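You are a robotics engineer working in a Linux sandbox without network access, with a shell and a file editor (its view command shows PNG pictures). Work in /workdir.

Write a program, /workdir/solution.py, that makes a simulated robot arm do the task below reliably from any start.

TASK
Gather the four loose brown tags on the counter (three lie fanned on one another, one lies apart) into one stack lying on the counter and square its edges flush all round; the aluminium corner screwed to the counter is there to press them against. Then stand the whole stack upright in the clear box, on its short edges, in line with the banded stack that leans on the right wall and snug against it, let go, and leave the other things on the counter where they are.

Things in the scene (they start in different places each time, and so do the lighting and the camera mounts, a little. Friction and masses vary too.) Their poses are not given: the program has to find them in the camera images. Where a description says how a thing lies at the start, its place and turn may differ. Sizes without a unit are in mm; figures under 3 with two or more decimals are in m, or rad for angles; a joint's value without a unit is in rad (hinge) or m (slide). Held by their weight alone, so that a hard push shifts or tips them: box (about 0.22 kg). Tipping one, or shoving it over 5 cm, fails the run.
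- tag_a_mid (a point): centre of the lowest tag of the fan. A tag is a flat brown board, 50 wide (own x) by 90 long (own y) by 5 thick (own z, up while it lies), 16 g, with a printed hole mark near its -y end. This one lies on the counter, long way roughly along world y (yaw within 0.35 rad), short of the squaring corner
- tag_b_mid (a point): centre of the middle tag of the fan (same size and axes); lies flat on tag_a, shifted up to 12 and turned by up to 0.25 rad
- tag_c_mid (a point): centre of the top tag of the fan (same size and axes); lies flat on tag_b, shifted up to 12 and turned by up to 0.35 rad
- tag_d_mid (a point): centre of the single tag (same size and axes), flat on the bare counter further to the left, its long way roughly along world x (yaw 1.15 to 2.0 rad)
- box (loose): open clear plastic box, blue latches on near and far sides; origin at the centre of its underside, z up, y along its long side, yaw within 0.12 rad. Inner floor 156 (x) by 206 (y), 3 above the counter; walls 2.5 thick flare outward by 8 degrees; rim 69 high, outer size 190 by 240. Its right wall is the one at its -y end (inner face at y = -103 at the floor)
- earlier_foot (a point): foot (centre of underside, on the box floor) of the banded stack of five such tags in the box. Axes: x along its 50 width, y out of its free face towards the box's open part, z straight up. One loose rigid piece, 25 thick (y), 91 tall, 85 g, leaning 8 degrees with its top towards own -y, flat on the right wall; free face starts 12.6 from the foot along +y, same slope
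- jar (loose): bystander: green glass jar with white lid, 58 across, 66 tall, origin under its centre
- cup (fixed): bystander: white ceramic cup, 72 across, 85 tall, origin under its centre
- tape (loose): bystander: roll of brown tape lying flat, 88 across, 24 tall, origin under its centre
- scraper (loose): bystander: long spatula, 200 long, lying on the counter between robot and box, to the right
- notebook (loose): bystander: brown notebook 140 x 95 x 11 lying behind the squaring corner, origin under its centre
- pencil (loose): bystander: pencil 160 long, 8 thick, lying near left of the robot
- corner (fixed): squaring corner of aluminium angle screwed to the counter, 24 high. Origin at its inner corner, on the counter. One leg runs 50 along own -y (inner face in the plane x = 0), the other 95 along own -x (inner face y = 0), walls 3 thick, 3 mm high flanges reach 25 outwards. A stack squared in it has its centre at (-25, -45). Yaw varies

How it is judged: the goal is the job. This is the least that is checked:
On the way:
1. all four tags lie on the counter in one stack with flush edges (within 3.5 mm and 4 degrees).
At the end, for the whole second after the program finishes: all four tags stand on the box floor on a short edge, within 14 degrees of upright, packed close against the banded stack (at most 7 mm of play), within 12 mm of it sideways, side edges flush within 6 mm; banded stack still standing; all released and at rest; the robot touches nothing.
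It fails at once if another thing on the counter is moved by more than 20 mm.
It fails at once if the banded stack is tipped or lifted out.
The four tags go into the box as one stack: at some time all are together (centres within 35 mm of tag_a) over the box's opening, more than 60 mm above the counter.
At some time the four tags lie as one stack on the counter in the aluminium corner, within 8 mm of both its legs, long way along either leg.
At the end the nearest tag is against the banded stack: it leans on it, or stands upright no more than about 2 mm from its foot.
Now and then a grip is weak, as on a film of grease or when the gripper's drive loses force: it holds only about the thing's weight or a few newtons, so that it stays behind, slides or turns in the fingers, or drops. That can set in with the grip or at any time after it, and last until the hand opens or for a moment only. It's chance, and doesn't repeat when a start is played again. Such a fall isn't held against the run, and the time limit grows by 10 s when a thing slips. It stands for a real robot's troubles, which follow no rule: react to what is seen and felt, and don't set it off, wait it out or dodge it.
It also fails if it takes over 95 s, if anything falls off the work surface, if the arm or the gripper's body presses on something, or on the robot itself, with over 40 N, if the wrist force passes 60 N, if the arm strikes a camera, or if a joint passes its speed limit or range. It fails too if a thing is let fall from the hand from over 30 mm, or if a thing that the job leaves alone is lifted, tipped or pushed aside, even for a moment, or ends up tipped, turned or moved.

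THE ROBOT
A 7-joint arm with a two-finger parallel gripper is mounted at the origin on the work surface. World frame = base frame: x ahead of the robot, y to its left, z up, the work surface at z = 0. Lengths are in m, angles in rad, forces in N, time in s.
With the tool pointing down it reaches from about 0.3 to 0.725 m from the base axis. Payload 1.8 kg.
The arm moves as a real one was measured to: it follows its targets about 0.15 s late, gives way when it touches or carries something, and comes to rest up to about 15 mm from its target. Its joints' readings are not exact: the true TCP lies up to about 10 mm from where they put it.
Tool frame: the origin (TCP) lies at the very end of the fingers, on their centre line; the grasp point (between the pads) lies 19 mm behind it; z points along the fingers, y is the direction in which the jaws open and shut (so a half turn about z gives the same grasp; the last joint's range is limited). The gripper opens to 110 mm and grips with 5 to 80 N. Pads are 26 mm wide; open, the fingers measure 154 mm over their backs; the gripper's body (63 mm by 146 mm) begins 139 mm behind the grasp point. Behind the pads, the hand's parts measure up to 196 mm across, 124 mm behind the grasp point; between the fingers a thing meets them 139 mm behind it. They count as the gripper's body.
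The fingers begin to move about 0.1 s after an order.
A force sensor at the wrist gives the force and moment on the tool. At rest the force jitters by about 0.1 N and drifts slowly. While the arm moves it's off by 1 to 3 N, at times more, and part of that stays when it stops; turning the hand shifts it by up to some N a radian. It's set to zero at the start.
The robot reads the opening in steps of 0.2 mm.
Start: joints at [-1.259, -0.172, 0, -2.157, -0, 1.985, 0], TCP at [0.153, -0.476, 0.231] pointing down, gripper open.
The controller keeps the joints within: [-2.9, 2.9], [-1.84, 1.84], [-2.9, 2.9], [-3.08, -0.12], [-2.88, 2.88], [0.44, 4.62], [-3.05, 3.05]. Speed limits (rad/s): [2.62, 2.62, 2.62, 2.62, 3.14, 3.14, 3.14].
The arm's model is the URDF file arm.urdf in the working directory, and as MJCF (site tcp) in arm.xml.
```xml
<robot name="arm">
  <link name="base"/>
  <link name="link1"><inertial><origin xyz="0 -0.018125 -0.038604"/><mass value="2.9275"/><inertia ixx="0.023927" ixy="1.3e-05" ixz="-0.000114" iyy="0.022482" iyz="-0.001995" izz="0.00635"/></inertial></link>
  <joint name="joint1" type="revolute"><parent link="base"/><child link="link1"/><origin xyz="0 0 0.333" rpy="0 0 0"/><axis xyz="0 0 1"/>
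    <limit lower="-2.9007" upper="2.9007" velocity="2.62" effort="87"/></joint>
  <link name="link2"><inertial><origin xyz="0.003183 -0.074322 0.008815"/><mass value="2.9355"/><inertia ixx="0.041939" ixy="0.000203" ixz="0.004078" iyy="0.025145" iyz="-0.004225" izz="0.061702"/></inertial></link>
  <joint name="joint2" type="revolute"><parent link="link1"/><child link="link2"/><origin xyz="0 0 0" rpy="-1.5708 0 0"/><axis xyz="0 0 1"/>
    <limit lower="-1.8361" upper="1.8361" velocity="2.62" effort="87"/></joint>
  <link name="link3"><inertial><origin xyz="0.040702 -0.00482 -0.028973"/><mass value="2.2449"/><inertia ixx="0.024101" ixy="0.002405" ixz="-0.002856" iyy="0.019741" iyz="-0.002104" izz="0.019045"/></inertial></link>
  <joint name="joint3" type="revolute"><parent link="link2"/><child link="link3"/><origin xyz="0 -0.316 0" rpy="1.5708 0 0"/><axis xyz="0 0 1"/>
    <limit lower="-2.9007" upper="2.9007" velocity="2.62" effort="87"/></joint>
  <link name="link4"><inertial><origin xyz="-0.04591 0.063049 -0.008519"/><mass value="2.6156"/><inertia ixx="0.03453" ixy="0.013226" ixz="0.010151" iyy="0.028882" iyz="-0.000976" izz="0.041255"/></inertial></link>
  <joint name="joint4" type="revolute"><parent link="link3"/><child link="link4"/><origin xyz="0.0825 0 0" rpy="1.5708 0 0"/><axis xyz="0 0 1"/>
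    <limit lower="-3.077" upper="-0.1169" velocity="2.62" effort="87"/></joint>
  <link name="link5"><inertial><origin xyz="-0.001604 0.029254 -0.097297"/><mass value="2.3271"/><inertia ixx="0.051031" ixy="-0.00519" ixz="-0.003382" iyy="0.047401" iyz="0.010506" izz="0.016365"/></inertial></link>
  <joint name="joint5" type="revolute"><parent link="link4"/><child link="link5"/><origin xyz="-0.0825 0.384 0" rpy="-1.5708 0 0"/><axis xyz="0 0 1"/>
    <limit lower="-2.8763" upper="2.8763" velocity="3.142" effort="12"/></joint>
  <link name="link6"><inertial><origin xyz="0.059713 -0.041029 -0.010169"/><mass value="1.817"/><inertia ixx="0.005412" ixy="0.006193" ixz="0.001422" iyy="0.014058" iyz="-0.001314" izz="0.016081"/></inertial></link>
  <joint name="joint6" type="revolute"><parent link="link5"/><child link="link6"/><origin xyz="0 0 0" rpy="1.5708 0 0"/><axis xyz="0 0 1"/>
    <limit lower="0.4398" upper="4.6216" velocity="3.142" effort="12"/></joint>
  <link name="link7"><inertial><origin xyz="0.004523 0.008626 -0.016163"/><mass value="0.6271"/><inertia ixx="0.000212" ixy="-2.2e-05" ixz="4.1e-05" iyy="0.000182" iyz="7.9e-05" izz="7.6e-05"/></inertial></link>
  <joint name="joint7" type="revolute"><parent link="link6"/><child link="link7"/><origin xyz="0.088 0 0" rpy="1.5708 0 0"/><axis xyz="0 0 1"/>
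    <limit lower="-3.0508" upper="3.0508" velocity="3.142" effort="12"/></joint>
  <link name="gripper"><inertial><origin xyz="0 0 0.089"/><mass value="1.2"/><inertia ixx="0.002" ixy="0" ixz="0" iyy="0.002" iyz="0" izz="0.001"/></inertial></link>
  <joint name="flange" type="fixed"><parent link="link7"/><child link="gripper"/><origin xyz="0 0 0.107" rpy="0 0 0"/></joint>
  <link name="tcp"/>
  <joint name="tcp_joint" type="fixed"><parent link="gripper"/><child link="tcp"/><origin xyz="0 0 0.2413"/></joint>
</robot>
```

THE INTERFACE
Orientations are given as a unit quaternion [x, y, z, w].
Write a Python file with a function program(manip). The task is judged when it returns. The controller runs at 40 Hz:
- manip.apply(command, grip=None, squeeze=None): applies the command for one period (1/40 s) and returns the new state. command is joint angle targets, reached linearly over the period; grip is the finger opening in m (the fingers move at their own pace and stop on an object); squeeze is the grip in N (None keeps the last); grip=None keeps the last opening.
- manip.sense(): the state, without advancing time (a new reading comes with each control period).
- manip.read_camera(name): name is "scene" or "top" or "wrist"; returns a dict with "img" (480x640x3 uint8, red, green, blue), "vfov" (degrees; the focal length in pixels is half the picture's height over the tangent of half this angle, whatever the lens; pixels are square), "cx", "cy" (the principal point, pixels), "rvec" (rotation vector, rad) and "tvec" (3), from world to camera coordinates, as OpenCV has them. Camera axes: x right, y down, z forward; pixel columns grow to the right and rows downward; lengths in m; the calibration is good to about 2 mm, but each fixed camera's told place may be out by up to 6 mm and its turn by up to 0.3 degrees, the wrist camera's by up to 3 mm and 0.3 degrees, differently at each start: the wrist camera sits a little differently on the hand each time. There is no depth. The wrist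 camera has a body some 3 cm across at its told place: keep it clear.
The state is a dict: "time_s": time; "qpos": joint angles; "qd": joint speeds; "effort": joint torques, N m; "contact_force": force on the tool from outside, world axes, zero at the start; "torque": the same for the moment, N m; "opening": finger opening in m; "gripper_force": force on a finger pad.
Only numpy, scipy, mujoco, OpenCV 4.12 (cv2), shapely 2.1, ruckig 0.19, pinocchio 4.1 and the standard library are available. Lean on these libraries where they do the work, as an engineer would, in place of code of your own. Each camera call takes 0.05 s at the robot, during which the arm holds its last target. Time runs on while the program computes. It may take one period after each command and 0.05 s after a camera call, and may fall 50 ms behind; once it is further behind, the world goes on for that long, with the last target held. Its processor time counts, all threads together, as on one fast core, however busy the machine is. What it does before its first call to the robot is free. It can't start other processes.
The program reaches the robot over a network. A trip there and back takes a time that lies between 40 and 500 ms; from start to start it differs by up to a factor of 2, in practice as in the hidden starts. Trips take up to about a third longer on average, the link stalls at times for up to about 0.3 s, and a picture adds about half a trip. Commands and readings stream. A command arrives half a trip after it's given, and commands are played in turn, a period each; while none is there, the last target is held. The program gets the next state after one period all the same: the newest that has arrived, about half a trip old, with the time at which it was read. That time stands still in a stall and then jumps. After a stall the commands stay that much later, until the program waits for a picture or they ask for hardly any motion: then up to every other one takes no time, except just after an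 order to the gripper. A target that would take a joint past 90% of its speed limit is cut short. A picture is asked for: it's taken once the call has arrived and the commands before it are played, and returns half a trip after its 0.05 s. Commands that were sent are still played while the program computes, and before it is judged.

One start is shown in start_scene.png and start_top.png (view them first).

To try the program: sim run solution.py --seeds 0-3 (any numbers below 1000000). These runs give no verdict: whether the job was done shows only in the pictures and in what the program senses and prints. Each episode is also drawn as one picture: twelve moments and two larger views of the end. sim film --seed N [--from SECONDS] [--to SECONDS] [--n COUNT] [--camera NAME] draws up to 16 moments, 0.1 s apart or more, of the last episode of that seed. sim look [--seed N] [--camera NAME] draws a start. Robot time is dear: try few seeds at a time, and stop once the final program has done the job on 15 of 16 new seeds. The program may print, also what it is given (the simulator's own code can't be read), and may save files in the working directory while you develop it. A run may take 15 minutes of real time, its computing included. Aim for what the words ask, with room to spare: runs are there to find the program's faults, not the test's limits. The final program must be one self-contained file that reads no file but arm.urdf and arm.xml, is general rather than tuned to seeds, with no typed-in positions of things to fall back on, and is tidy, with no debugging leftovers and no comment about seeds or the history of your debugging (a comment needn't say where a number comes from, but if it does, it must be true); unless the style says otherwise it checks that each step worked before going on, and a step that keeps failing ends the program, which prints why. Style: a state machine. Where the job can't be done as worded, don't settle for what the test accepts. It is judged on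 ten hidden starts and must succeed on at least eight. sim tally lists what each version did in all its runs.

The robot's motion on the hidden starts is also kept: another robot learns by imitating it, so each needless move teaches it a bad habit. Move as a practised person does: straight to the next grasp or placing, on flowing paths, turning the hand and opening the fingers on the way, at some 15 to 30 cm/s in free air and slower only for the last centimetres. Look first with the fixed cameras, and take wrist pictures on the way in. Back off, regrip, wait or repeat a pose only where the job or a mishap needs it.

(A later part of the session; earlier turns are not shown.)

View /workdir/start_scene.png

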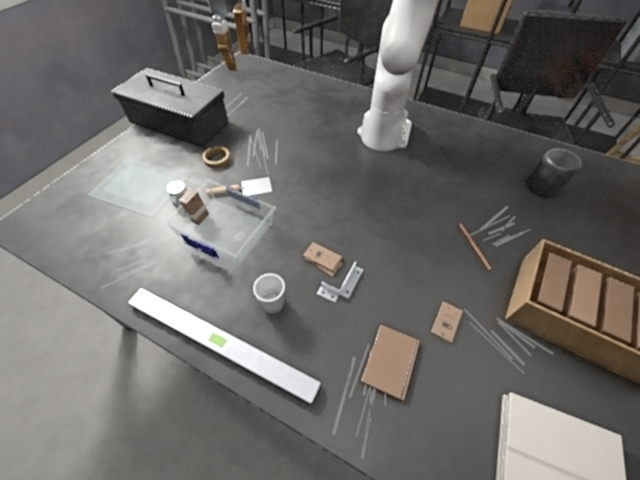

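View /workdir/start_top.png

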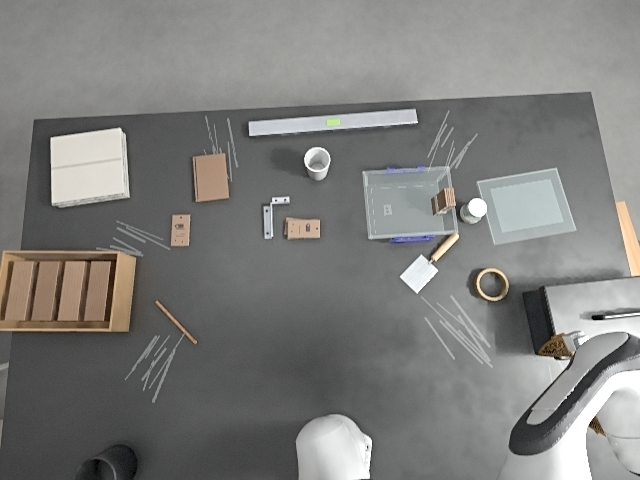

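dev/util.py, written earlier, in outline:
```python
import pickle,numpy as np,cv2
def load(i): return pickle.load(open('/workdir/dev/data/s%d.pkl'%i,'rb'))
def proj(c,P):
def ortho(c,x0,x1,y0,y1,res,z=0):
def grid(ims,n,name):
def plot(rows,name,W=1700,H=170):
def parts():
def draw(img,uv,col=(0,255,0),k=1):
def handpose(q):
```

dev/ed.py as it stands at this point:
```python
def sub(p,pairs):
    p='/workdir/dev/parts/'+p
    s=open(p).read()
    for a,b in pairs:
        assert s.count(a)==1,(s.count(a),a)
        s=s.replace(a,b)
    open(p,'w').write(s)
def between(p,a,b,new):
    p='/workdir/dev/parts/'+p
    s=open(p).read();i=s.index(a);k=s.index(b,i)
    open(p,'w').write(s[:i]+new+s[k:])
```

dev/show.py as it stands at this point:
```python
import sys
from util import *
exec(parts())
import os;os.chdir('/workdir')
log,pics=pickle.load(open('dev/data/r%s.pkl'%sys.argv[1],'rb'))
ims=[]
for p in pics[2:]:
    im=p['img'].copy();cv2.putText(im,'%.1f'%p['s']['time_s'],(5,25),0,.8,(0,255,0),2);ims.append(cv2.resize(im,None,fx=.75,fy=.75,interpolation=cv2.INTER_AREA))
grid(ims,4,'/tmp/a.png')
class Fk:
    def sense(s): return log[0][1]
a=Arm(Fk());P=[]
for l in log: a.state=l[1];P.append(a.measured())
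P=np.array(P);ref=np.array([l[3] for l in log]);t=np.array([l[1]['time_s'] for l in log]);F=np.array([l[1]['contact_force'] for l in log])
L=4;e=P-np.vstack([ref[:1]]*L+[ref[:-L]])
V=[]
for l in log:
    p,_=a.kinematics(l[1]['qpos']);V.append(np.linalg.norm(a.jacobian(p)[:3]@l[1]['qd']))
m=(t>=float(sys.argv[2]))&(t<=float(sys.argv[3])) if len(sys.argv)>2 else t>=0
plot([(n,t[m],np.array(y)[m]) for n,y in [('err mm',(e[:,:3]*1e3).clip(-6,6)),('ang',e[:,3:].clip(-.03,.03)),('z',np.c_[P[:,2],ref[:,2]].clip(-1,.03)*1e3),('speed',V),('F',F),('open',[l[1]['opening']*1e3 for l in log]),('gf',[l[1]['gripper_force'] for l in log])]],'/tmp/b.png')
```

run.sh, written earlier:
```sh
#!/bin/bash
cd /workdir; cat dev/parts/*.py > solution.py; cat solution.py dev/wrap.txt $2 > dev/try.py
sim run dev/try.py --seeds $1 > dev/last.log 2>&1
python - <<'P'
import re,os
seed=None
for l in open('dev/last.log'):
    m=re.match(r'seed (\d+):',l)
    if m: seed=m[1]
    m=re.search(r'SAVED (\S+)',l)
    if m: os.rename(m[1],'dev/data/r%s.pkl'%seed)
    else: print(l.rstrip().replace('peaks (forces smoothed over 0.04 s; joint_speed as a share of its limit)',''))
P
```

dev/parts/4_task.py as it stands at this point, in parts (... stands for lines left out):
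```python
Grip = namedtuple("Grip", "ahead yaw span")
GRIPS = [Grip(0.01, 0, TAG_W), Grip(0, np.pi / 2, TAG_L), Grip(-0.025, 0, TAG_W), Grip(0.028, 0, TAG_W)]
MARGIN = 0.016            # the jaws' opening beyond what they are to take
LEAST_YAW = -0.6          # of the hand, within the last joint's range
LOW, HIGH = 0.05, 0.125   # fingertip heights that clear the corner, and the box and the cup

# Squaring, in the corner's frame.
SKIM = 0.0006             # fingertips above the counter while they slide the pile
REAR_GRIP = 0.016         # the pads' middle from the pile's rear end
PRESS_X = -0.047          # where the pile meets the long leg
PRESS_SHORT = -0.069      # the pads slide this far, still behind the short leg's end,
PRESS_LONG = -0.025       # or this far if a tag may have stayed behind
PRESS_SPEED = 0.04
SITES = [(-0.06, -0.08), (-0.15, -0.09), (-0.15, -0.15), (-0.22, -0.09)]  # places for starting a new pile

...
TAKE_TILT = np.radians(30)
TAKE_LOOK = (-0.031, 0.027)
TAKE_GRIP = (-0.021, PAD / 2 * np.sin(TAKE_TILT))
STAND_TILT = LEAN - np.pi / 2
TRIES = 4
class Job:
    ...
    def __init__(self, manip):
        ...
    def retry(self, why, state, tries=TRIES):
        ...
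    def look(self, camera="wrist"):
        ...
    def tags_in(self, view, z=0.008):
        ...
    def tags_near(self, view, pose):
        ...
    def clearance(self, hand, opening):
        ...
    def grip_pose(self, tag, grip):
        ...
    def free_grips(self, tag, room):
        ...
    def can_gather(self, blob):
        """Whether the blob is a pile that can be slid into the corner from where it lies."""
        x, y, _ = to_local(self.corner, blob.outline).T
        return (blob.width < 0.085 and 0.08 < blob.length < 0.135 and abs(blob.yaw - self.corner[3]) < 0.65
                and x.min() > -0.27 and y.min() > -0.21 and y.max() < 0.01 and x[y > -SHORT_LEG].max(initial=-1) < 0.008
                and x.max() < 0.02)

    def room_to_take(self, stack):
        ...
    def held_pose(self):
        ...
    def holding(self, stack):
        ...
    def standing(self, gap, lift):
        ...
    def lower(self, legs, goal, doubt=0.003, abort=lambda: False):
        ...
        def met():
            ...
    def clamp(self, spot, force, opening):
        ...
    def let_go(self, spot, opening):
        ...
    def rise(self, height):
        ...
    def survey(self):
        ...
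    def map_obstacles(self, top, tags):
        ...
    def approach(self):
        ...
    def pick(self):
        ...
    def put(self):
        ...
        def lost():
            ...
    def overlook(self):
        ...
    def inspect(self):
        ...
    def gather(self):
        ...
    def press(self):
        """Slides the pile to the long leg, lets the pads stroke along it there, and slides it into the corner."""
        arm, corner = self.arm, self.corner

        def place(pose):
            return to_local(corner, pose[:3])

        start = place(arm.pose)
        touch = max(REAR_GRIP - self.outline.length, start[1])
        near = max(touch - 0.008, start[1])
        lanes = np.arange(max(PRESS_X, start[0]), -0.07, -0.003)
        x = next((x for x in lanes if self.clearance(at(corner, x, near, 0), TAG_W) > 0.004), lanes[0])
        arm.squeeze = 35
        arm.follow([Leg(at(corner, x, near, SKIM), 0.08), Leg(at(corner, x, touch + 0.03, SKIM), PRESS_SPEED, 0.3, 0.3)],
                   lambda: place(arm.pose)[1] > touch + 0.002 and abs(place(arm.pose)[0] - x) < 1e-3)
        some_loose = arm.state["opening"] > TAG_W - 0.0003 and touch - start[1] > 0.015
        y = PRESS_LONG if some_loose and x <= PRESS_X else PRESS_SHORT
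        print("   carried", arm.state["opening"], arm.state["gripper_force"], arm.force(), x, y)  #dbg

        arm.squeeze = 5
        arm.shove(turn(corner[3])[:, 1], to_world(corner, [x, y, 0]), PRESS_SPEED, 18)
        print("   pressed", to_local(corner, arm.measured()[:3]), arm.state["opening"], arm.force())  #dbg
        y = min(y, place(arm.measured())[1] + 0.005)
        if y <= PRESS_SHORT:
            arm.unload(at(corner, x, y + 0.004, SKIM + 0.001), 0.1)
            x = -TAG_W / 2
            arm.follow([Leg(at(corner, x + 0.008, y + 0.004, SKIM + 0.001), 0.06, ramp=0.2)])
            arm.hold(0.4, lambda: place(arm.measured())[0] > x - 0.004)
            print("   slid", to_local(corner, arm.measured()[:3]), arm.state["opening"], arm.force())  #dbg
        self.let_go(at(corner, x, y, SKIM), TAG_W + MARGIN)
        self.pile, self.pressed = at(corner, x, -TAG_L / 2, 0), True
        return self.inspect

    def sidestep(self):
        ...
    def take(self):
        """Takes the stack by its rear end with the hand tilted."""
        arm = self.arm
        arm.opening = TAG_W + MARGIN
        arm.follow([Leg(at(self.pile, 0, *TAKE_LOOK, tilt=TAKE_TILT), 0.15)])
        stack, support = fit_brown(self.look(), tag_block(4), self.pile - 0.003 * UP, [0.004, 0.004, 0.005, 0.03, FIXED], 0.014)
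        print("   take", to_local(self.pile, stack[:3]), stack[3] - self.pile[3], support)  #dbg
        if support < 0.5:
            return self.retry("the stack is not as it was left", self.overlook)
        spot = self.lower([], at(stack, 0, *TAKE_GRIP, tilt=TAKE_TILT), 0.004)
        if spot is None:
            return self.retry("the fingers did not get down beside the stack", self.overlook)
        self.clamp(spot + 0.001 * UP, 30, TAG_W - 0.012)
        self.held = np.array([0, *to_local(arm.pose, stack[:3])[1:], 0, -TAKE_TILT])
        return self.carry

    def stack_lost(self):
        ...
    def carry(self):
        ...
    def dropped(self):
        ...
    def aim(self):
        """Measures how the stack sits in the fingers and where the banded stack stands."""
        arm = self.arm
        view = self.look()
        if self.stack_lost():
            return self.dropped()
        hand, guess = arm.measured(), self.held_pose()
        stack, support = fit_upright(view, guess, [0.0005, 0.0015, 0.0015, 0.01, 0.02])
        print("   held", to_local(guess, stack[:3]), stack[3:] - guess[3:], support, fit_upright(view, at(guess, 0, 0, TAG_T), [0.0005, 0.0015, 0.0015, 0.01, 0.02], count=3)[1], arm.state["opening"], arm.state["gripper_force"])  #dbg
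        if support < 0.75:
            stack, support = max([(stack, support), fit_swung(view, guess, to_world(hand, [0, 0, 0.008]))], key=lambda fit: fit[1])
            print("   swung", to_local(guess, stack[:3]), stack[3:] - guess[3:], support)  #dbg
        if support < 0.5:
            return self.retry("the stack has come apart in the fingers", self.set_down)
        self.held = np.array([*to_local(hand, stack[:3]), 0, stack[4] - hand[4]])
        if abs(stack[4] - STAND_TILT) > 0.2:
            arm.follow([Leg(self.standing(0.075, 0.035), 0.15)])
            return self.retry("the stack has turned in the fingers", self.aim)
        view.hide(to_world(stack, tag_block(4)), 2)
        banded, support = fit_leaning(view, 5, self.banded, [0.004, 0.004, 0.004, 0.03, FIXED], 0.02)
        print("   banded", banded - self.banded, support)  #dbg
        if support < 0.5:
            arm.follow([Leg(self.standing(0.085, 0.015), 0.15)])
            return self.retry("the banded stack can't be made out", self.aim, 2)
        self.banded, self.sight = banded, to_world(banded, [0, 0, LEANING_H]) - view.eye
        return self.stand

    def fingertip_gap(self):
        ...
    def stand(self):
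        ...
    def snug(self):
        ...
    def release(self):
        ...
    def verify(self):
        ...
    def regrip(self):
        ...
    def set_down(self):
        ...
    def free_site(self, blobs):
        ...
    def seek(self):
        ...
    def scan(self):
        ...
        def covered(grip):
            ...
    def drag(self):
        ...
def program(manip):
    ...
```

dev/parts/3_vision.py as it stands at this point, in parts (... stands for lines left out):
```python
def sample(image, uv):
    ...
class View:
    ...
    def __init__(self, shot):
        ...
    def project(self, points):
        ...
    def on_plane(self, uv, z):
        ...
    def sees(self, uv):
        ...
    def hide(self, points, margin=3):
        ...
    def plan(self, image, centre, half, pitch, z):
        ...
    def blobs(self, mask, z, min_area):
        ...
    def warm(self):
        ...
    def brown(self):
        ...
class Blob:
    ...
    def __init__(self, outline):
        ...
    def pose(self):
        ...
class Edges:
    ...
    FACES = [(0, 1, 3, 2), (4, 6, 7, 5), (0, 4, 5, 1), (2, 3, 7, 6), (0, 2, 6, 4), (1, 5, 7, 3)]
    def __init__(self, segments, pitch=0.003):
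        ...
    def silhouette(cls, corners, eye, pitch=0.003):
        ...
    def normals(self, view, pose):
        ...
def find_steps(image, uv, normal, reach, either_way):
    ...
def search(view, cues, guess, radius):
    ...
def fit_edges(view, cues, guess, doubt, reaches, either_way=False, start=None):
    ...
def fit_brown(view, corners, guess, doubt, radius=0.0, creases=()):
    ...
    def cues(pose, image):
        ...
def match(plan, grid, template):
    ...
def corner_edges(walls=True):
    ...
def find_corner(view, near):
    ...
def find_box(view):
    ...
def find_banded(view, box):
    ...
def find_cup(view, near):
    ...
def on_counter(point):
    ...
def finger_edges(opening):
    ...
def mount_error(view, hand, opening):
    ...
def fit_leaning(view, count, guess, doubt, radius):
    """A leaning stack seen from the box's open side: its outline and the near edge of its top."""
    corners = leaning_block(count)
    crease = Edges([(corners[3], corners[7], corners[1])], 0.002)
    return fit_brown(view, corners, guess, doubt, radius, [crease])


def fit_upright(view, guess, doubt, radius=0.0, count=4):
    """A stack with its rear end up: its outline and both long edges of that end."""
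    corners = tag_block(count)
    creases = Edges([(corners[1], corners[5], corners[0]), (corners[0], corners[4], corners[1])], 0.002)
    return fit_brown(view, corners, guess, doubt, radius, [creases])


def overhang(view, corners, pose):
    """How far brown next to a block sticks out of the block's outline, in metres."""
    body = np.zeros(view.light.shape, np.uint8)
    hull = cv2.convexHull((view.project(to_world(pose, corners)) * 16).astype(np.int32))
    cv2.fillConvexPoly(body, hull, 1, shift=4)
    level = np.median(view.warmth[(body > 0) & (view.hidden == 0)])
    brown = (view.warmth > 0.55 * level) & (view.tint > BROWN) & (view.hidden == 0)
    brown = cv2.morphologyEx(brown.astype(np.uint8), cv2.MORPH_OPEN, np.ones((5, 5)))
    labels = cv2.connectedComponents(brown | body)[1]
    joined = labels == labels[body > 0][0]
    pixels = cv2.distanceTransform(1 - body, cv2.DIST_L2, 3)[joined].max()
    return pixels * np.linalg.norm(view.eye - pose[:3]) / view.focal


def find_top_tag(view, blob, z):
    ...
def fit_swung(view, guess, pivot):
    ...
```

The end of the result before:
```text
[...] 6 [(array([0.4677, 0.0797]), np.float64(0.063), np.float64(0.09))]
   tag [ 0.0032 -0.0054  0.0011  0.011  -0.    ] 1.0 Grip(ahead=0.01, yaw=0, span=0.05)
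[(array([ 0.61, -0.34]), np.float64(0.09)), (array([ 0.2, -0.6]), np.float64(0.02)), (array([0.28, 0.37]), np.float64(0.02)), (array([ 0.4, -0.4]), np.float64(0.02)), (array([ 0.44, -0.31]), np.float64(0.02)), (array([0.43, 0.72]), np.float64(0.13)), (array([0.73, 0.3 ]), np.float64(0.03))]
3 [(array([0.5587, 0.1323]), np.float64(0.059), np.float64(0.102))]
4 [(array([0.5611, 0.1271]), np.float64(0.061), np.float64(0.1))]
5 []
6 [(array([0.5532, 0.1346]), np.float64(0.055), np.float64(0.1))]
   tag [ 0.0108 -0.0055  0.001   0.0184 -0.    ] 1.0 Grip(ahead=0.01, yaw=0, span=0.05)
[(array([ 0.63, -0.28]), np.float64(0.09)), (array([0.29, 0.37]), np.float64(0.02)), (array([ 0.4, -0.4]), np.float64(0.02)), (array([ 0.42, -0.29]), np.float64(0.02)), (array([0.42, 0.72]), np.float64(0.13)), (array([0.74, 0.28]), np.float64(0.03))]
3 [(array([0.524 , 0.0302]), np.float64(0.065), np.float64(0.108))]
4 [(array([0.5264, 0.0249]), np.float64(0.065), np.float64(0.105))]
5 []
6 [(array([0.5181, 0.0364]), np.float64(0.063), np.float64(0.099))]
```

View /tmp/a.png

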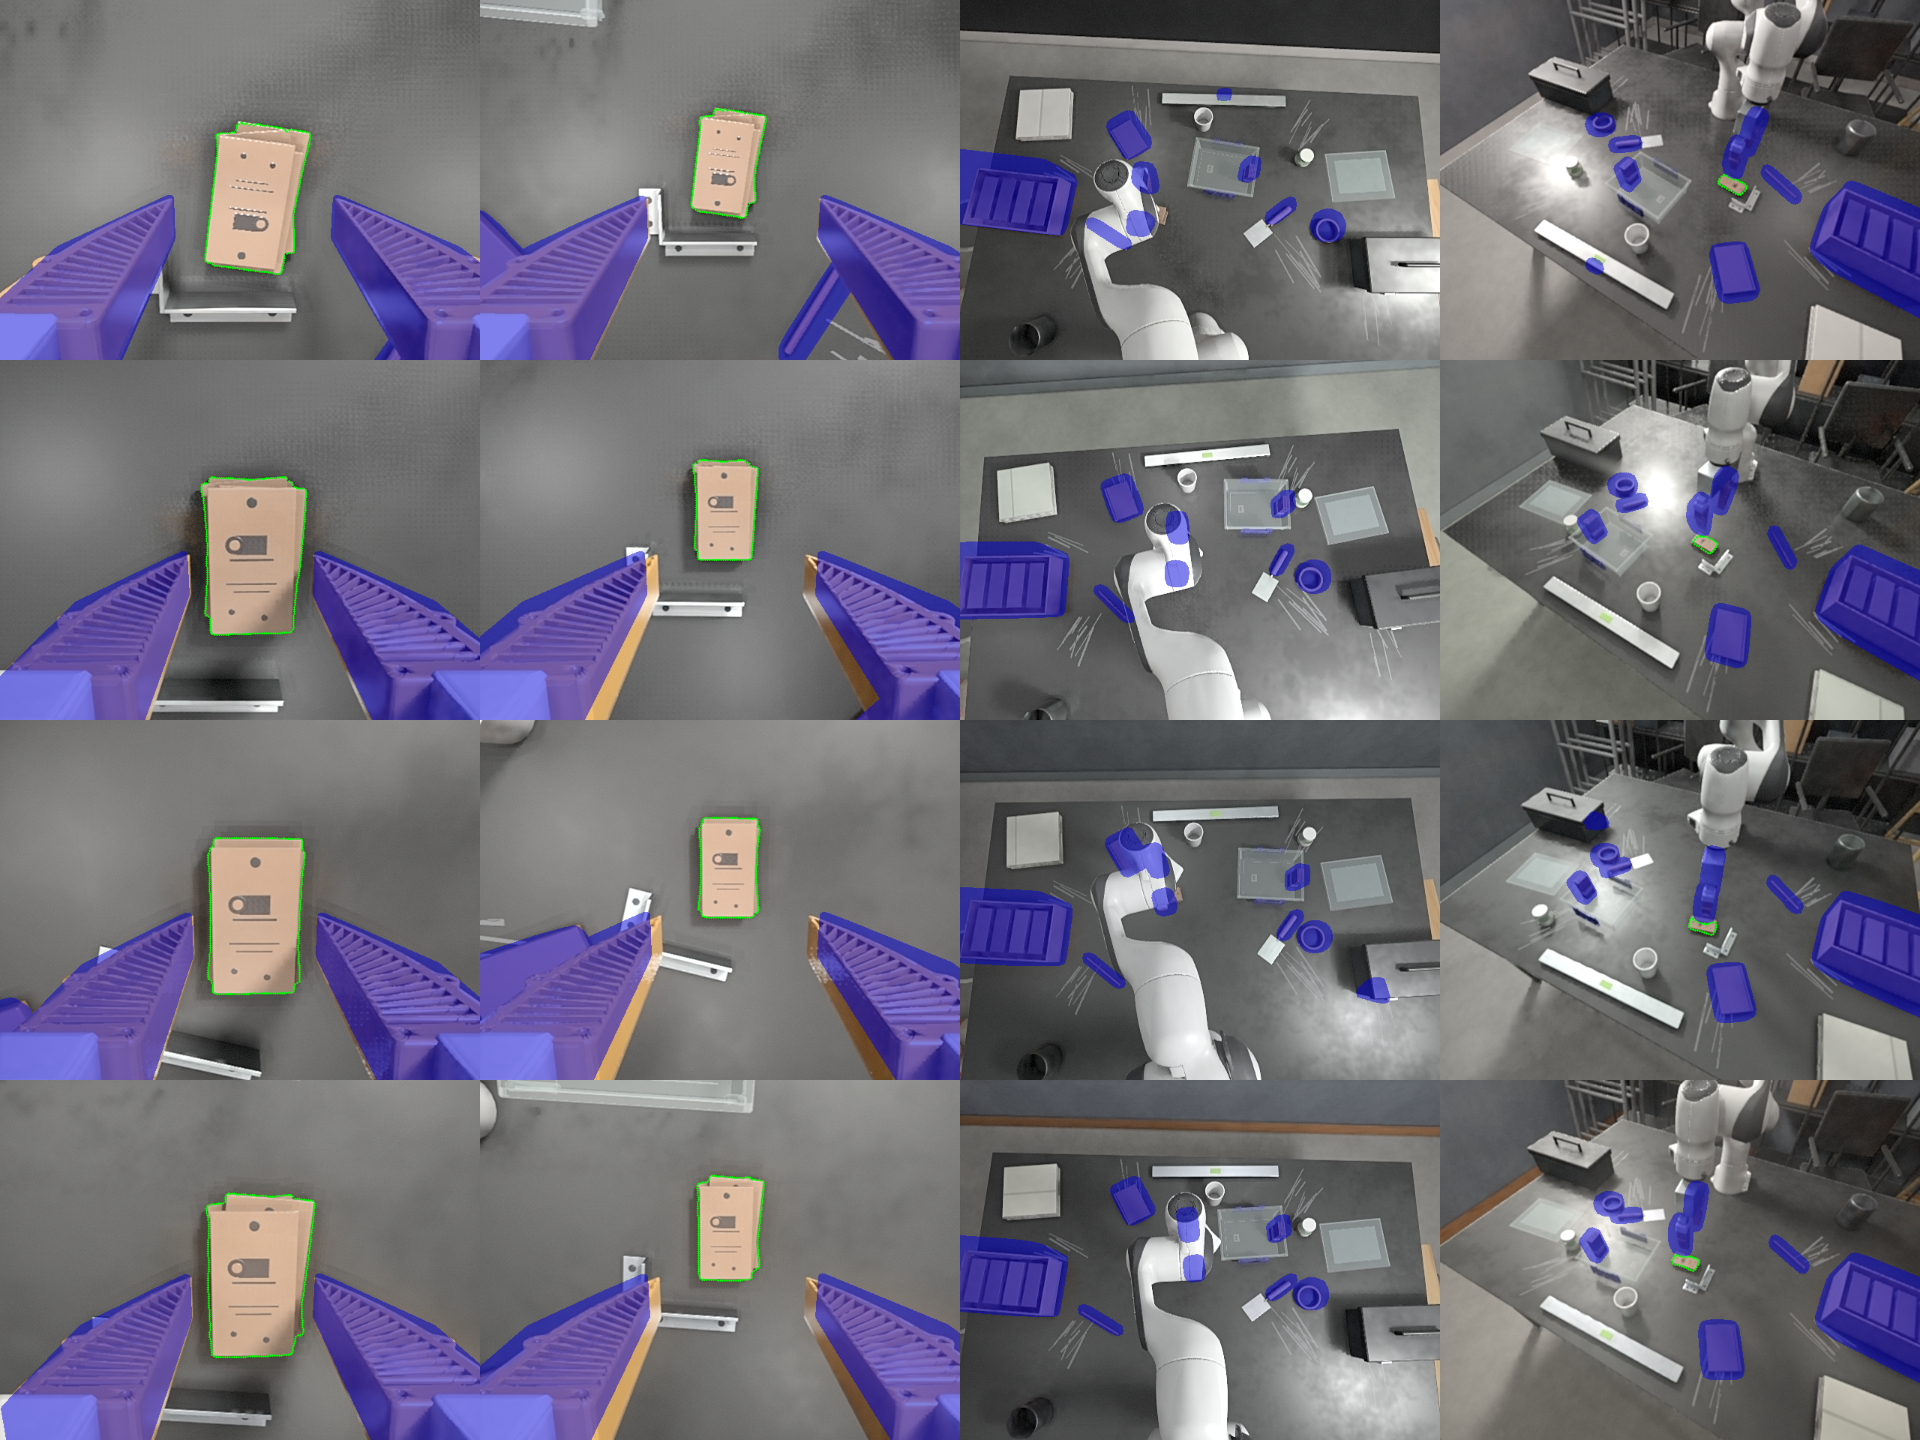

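```bash
cd /workdir; dev/run.sh 11,12 | cut -c1-190
```

```text
seed 11: ran (30.15 s, 0.16 s of it while the program computed)
  : {'wrist_N': 11.9, 'joint_speed': 0.65}
  printed:
      0.0 survey
      0.0 approach
      4.7    tag [ 0.0165 -0.0008  0.001   0.0201 -0.    ] 0.9770114942528736 Grip(ahead=0, yaw=1.5707963267948966, span=0.09)
      4.7 pick
      6.0    hit 0.002025334392060863
      6.3 put
      8.7    hit -0.00027117336664046754
      9.0 overlook
     10.9 inspect
     10.9    corner [-0.005  -0.0012 -0.     -0.0003  0.    ] 0.8588235294117647
     10.9    pile [-0.066  -0.0747  0.    ] -0.129146204994107 0.06598272841851294 0.10801936308039675
     10.9 gather
     12.4    hit -0.0018684860133138673
     12.7 press
     13.4    carried 0.0489 16.79258091772021 [-0.3325 -1.4938  2.208 ] -0.047 -0.069
     14.7    pressed [-0.0514 -0.0738  0.0007] 0.049878 [ -1.1693 -10.7952   3.1425]
     15.6    slid [-0.0284 -0.0676  0.0014] 0.049552 [-0.8055 -1.3504 -0.0822]
     15.9 inspect
     15.9    corner [-0.0006  0.0007  0.      0.0081  0.    ] 0.9285714285714286
     15.9 the tags do not lie in one pile; going on with 'seek'
     15.9 seek
     17.9    seen wrist [-0.0229 -0.0456] 0.02 0.054 0.098 True
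     17.9    seen scene [-0.0414 -0.0498] 0.22 0.059 0.095 True
     17.9 overlook
     19.8 inspect
     19.8    corner [ 0.0015 -0.0002 -0.0002 -0.0063  0.    ] 0.9836065573770492
     19.8    pile [-0.0263 -0.0423  0.    ] 0.011413082583564334 0.054159357045295176 0.09914851094762633
     19.8    stack [ 0.0004 -0.0001 -0.0027] -0.004674474681630941 0.7692307692307693 0.0005165227725356837
     19.8 take
     21.2    take [-0.0048 -0.0036 -0.0035] 0.0037739091961487316 0.9038461538461539
     22.3    hit -0.0005574516800786597
     22.6 carry
     25.6 aim
     25.6    held [-0.0007 -0.0009  0.0011] [ 0.0028 -0.0226] 0.9026548672566371 0.7387387387387387 0.048085 29.8680428286479
     25.6    banded [-0.0019 -0.0043 -0.0016 -0.012   0.    ] 0.875
     25.6 stand
     27.0    hit 0.0017418205838193035
     27.2 snug
     27.5 release
     28.6 verify
     28.6    end [ 0.0011  0.0003 -0.0001] [ 0.0012 -0.0008 -0.0003] 0.8449612403100775 [-0.0006  0.0019  0.0013 -0.0004 -0.    ]
seed 12: ran (36.27 s, 0.06 s of it while the program computed)
  : {'wrist_N': 13.23, 'joint_speed': 0.55}
  printed:
      0.0 survey
      0.0 approach
      4.6    tag [ 0.0071 -0.0057  0.0018  0.0118 -0.    ] 1.0 Grip(ahead=0.01, yaw=0, span=0.05)
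      4.6 pick
      6.0    hit 0.00011101229515056953
      6.3 put
      9.0    hit -0.0006663317978196637
      9.2 inspect
      9.2    corner [-0.0045  0.0015  0.0001  0.0239  0.    ] 0.9402985074626866
      9.2    pile [-0.0747 -0.088   0.    ] -0.01946446812885204 0.06230939795913171 0.10259307041749406
      9.2 gather
     10.6    hit -0.0008708700293193375
     10.9 press
     11.9    carried 0.0489 16.13652296696273 [-0.4935 -0.1577 -0.4039] -0.047 -0.069
     12.5    pressed [-0.0508 -0.0738  0.001 ] 0.049552 [-1.2327 -6.9057  0.5669]
     13.6    slid [-0.028  -0.0741  0.001 ] 0.049389 [-6.1626 -5.465   3.9933]
     13.8 inspect
     13.8    corner [-0.0006 -0.0012 -0.      0.0033  0.    ] 0.927710843373494
     13.8 the tags do not lie in one pile; going on with 'seek'
     13.8 seek
     15.9    seen wrist [-0.0245 -0.0458] -0.09 0.054 0.097 True
     15.9    seen scene [-0.0359 -0.0458] 0.04 0.06 0.088 True
     15.9 overlook
     17.9 inspect
     17.9    corner [ 0.0026 -0.0006  0.0003 -0.0076  0.    ] 0.8278688524590164
     17.9    pile [-0.0295 -0.0417  0.    ] -0.0031493196614525015 0.05412238371260358 0.09893998233521793
     17.9    stack [ 0.0041  0.0001 -0.0009] -0.0001180781869976888 0.8365384615384616 0.0
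     17.9 gather
     19.3    hit -1.3136819495516766e-05
     19.6 press
     19.7    carried 0.0489 13.07548859700887 [-0.5357 -0.4187  1.5338] -0.029607988784429145 -0.069
     20.0    pressed [-0.0301 -0.0739  0.0007] 0.049552 [-0.3822 -2.8303 -0.2382]
     21.0    slid [-0.0293 -0.0735  0.001 ] 0.049552 [-6.1028 -6.5005  2.6774]
     21.2 inspect
     21.2    corner [-0.0027  0.0003 -0.      0.0053  0.    ] 0.8809523809523809
     21.2 the tags do not lie in one pile; going on with 'seek'
     21.2 seek
     23.2    seen wrist [-0.0226 -0.0454] -0.09 0.054 0.097 True
     23.2    seen scene [-0.0345 -0.0453] 0.02 0.055 0.087 True
     23.2 overlook
     25.3 inspect
     25.3    corner [ 0.0025 -0.0004  0.0002 -0.0065  0.    ] 0.8362068965517241
     25.3    pile [-0.0264 -0.0417  0.    ] -0.001901096284673942 0.05424793399680222 0.0990055243328085
     25.3    stack [ 0.0007 -0.0004 -0.0027] -0.007839456501487138 0.7788461538461539 0.0007307707908795789
     25.3 take
     26.5    take [-0.0043 -0.0043 -0.0021] -0.011145867202476206 0.7596153846153846
     27.8    hit -0.0026264977662851033
     28.1 carry
     31.1 aim
     31.1    held [-0.0002  0.0019 -0.0019] [ 0.0149 -0.0149] 0.9026548672566371 0.9181818181818182 0.048085 29.870960169475023
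     31.1    banded [ 0.0034 -0.003   0.0001  0.0096  0.    ] 0.9148936170212766
     31.1 stand
     32.9    hit -0.0006212593466286137
     33.0 snug
     33.4 release
     34.6 verify
     34.6    end [ 0.0036 -0.001   0.0001] [0.0036 0.     0.0003] 0.8682170542635659 [-0.0016  0.0015  0.0009  0.0023 -0.    ]
seed 11 drawn, picture: /workdir/pics/film_47_11.png
seed 12 drawn, picture: /workdir/pics/film_47_12.png
2 run
```

```bash
cd /workdir/dev; python - <<'P'
from util import *
ims=[]
for sd in (11,12):
    log,pics=pickle.load(open('data/r%s.pkl'%sd,'rb'))
    ims+=[p['img'] for p in pics[-3:]]
grid(ims,3,'/tmp/a.png')
P
```

View /tmp/a.png

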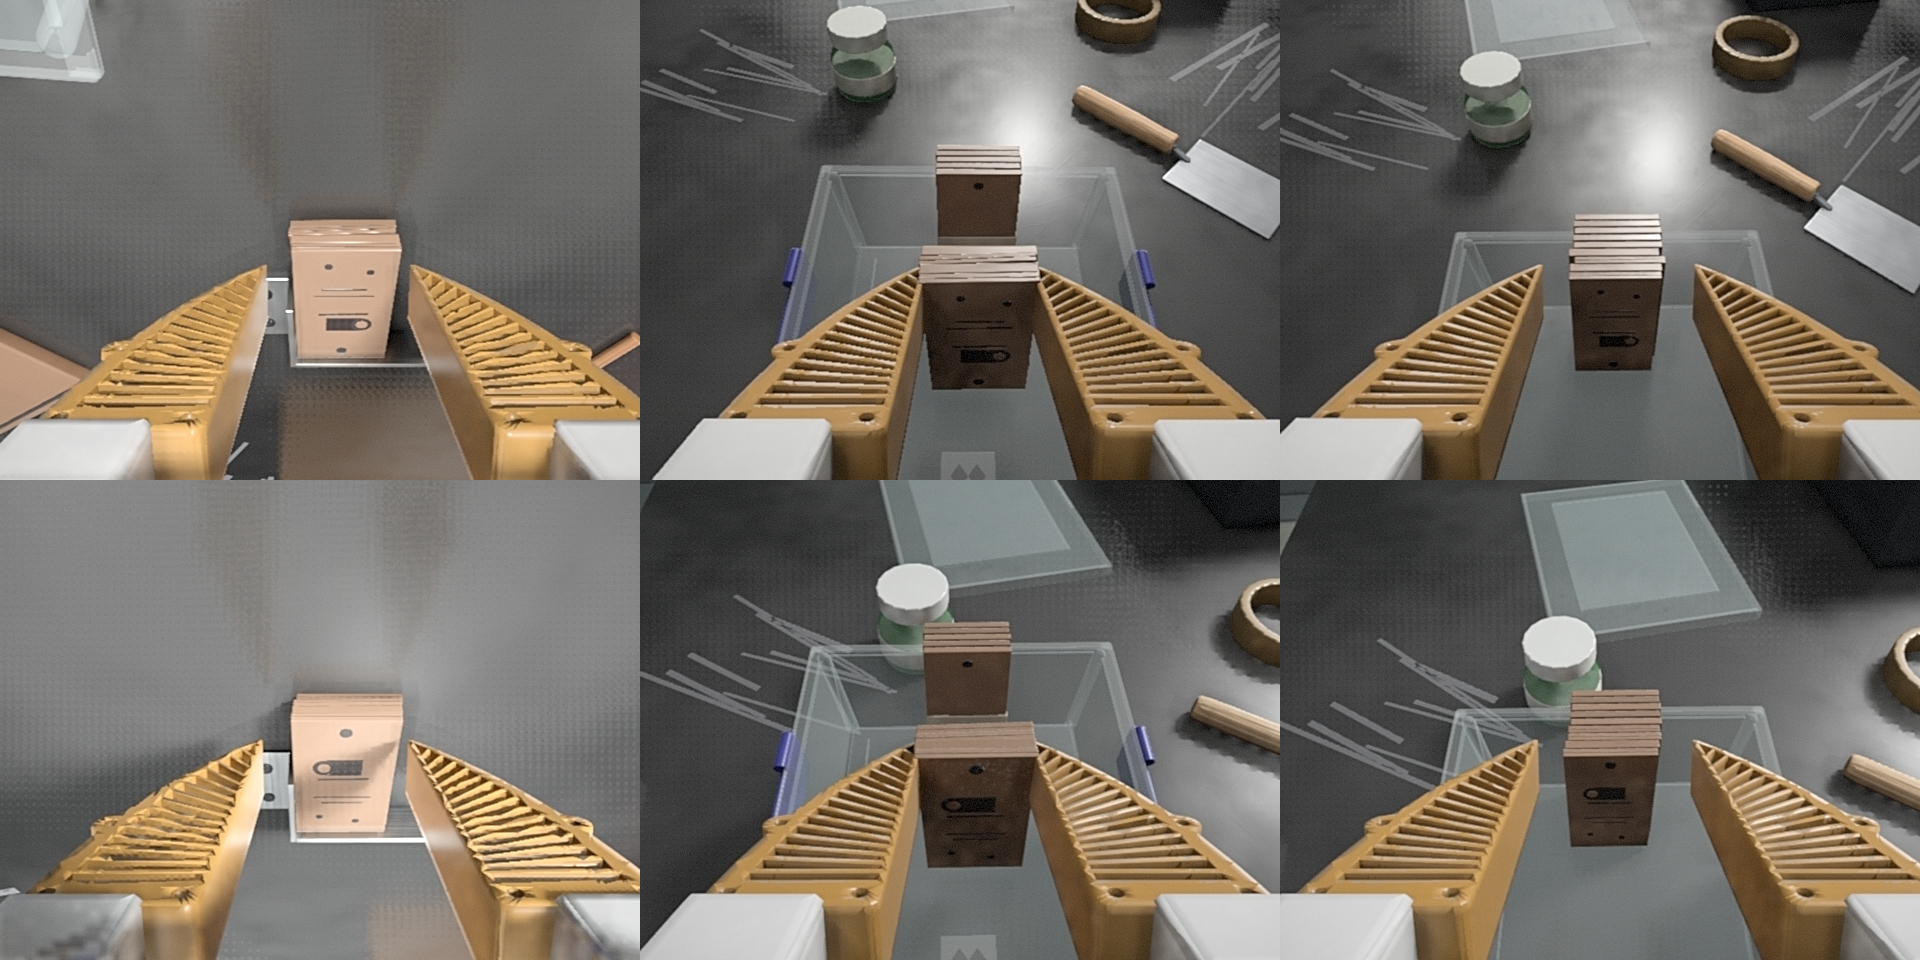

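```bash
cd /workdir/dev; python - <<'P'
from ed import *
T='4_task.py'
between(T,'        y = min(y, place(arm.measured())[1] + 0.005)','        self.let_go(at(corner, x, y, SKIM)','''        y = min(y, place(arm.measured())[1] + 0.005)
        if y <= PRESS_SHORT:
            arm.unload(at(corner, x, y + 0.003, SLIDE_Z), 0.1)
            x, y = -TAG_W / 2, min(y, place(arm.measured())[1] + 0.001)
            arm.follow([Leg(at(corner, x + 0.008, y + 0.002, SLIDE_Z), 0.06, ramp=0.2)])
            arm.hold(0.4, lambda: place(arm.measured())[0] > x - 0.003)
            print("   slid", to_local(corner, arm.measured()[:3]), arm.state["opening"], arm.force())  #dbg
''')
sub(T,[('''REAR_GRIP = 0.016 ''','''SLIDE_Z = 0.0028          # and while they slide it sideways, when its edge would dig in
REAR_GRIP = 0.016 '''),
('''y.max() < 0.01 and x[y > -SHORT_LEG].max(initial=-1) < 0.008
                and x.max() < 0.02)''','''y.max() < 0.02
                and x.max() < 0.02 and x[y > -SHORT_LEG].max(initial=-1) < 0.008)'''),
(''', support, fit_upright(view, at(guess, 0, 0, TAG_T), [0.0005, 0.0015, 0.0015, 0.01, 0.02], count=3)[1], arm''',''', support, tag_ends(view, stack), arm'''),
('''        if support < 0.5:
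            return self.retry("the stack has come apart''','''        if support < 0.5 or tag_ends(view, stack).min() < 0.4:
            return self.retry("the stack has come apart'''),
])
sub('3_vision.py',[('radius=0.0, count=4):','radius=0.0):'),('''    corners = tag_block(count)
    creases''','''    corners = tag_block(4)
    creases'''),
('''def overhang(''','''def tag_ends(view, stack):
    """How brown each tag's place in a stack's rear end is, as a share of the usual."""
    points = block(np.linspace(-0.018, 0.018, 9), [-TAG_L / 2], (np.arange(4) + 0.5) * TAG_T).reshape(9, 4, 3)
    warmth = np.median(sample(view.warmth, view.project(to_world(stack, points))), axis=0)
    return warmth / max(np.median(warmth), 1)


def overhang(''')])
P
cat > p_left.txt <<'P'

_clamp=Job.clamp;_once=[1]
def _c(self,spot,force,opening):
    if force==30 and _once:
        _once.pop();print('INDUCED: high grip');self.arm.unload(spot);spot=spot+0.006*UP;self.arm.follow([Leg(spot,.05)]);self.arm.hold(.2)
    _clamp(self,spot,force,opening)
Job.clamp=_c
P
cd ..; dev/run.sh 13 dev/p_left.txt | cut -c1-250; cd dev; python show.py 13
```

View /tmp/a.png

```text
seed 13: ran (24.36 s, 0.21 s of it while the program computed)
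  : {'wrist_N': 10.35, 'joint_speed': 0.46}
  printed:
      0.0 survey
      0.0 approach
      4.2    tag [ 0.0032 -0.0054  0.0011  0.0113 -0.    ] 1.0 Grip(ahead=0.01, yaw=0, span=0.05)
      4.2 pick
      5.4    hit 0.0002388924027095676
      5.7 put
      7.9    hit 0.00034729726636584246
      8.1 inspect
      8.1    corner [-0.0045 -0.0004 -0.      0.0174  0.    ] 0.9433962264150944
      8.1    pile [-0.0673 -0.0929  0.    ] 0.22425428061228325 0.05929838147614197 0.10215026296871399
      8.1 gather
      9.4    hit 0.00017964830644313272
      9.7 press
     10.6    carried 0.0489 15.750304297657536 [ 0.3777 -0.4009  0.5529] -0.047 -0.069
     11.5    pressed [-0.0506 -0.0738  0.0008] 0.049878 [-1.3804 -9.3196  2.2034]
     12.4    slid [-0.0253 -0.0717  0.0023] 0.049552 [-0.3915 -0.5322 -0.0986]
     12.6 inspect
     12.6    corner [-0.0001 -0.0014 -0.0002  0.0021  0.    ] 0.9534883720930233
     12.6    pile [-0.0258 -0.0407  0.    ] 0.011683458019238549 0.054323459161258136 0.10367860507654039
     12.6    stack [ 0.0002 -0.0001  0.0001] 5.136944268973459e-05 0.8 0.0013843402138363024
     12.6 take
     13.9    take [-0.0028 -0.0047 -0.0003] -0.01338332718097645 0.7307692307692307
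     15.3    hit -0.0038355970224936455
     15.3 INDUCED: high grip
     16.3 carry
     19.3 aim
     19.3    held [-0.0007  0.0005 -0.0005] [ 0.0165 -0.0277] 0.6782608695652174 [0.4652 0.9953 1.0528 1.0047] 0.047759 29.893247952313686
     19.3    swung [-0.0007  0.0005 -0.0005] [ 0.0165 -0.0277] 0.6782608695652174
     19.3    banded [-0.0001 -0.0009 -0.0001 -0.0008  0.    ] 0.9347826086956522
     19.3 stand
     21.0    hit 0.001352768507003485
     21.1 snug
     21.4 release
     22.7 verify
     22.7    end [ 0.0016 -0.0024 -0.0003] [ 0.0017 -0.0049 -0.0007] 0.8604651162790697 [-0.001   0.0024  0.0026 -0.0005  0.    ]
     22.7 Stopped: a tag is missing from the stack in the box
seed 13 drawn, picture: /workdir/pics/film_48_13.png
1 run
```

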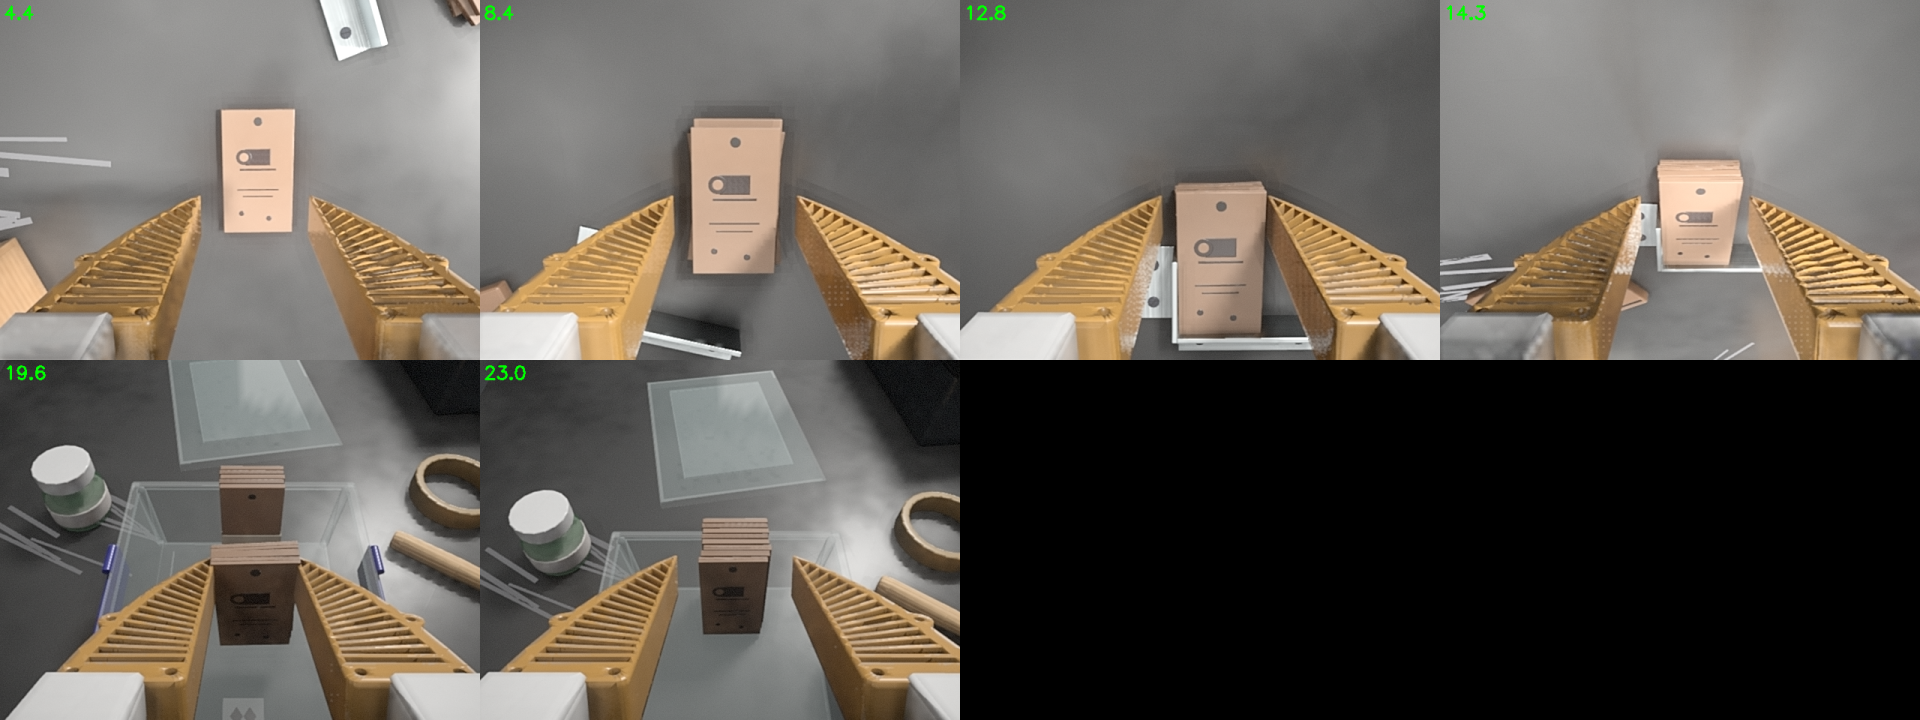

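```bash
cd /workdir/dev; python - <<'P'
from util import *
ims=[]
for sd,ii in ((13,(-4,-3,-2)),(11,(4,-3,-2)),(12,(4,-3,-2))):
    log,pics=pickle.load(open('data/r%s.pkl'%sd,'rb'))
    ims+=[cv2.resize(pics[i]['img'][200:340,250:430],None,fx=3.5,fy=3.5,interpolation=cv2.INTER_CUBIC) for i in ii]
grid(ims,3,'/tmp/a.png')
P
python show.py 13 9.5 13.2 >/dev/null; cp /tmp/b.png /tmp/c.png;  python - <<'P'
import os;os.chdir('/workdir/dev')
import sys;sys.path.insert(0,'.')
from util import *
ims=[]
for sd,ii in ((13,(-4,-3,-2)),(11,(4,-3,-2)),(12,(4,-3,-2))):
    log,pics=pickle.load(open('data/r%s.pkl'%sd,'rb'))
    ims+=[cv2.resize(pics[i]['img'][200:340,250:430],None,fx=3.5,fy=3.5,interpolation=cv2.INTER_CUBIC) for i in ii]
grid(ims,3,'/tmp/a.png')
P
```

View /tmp/a.png

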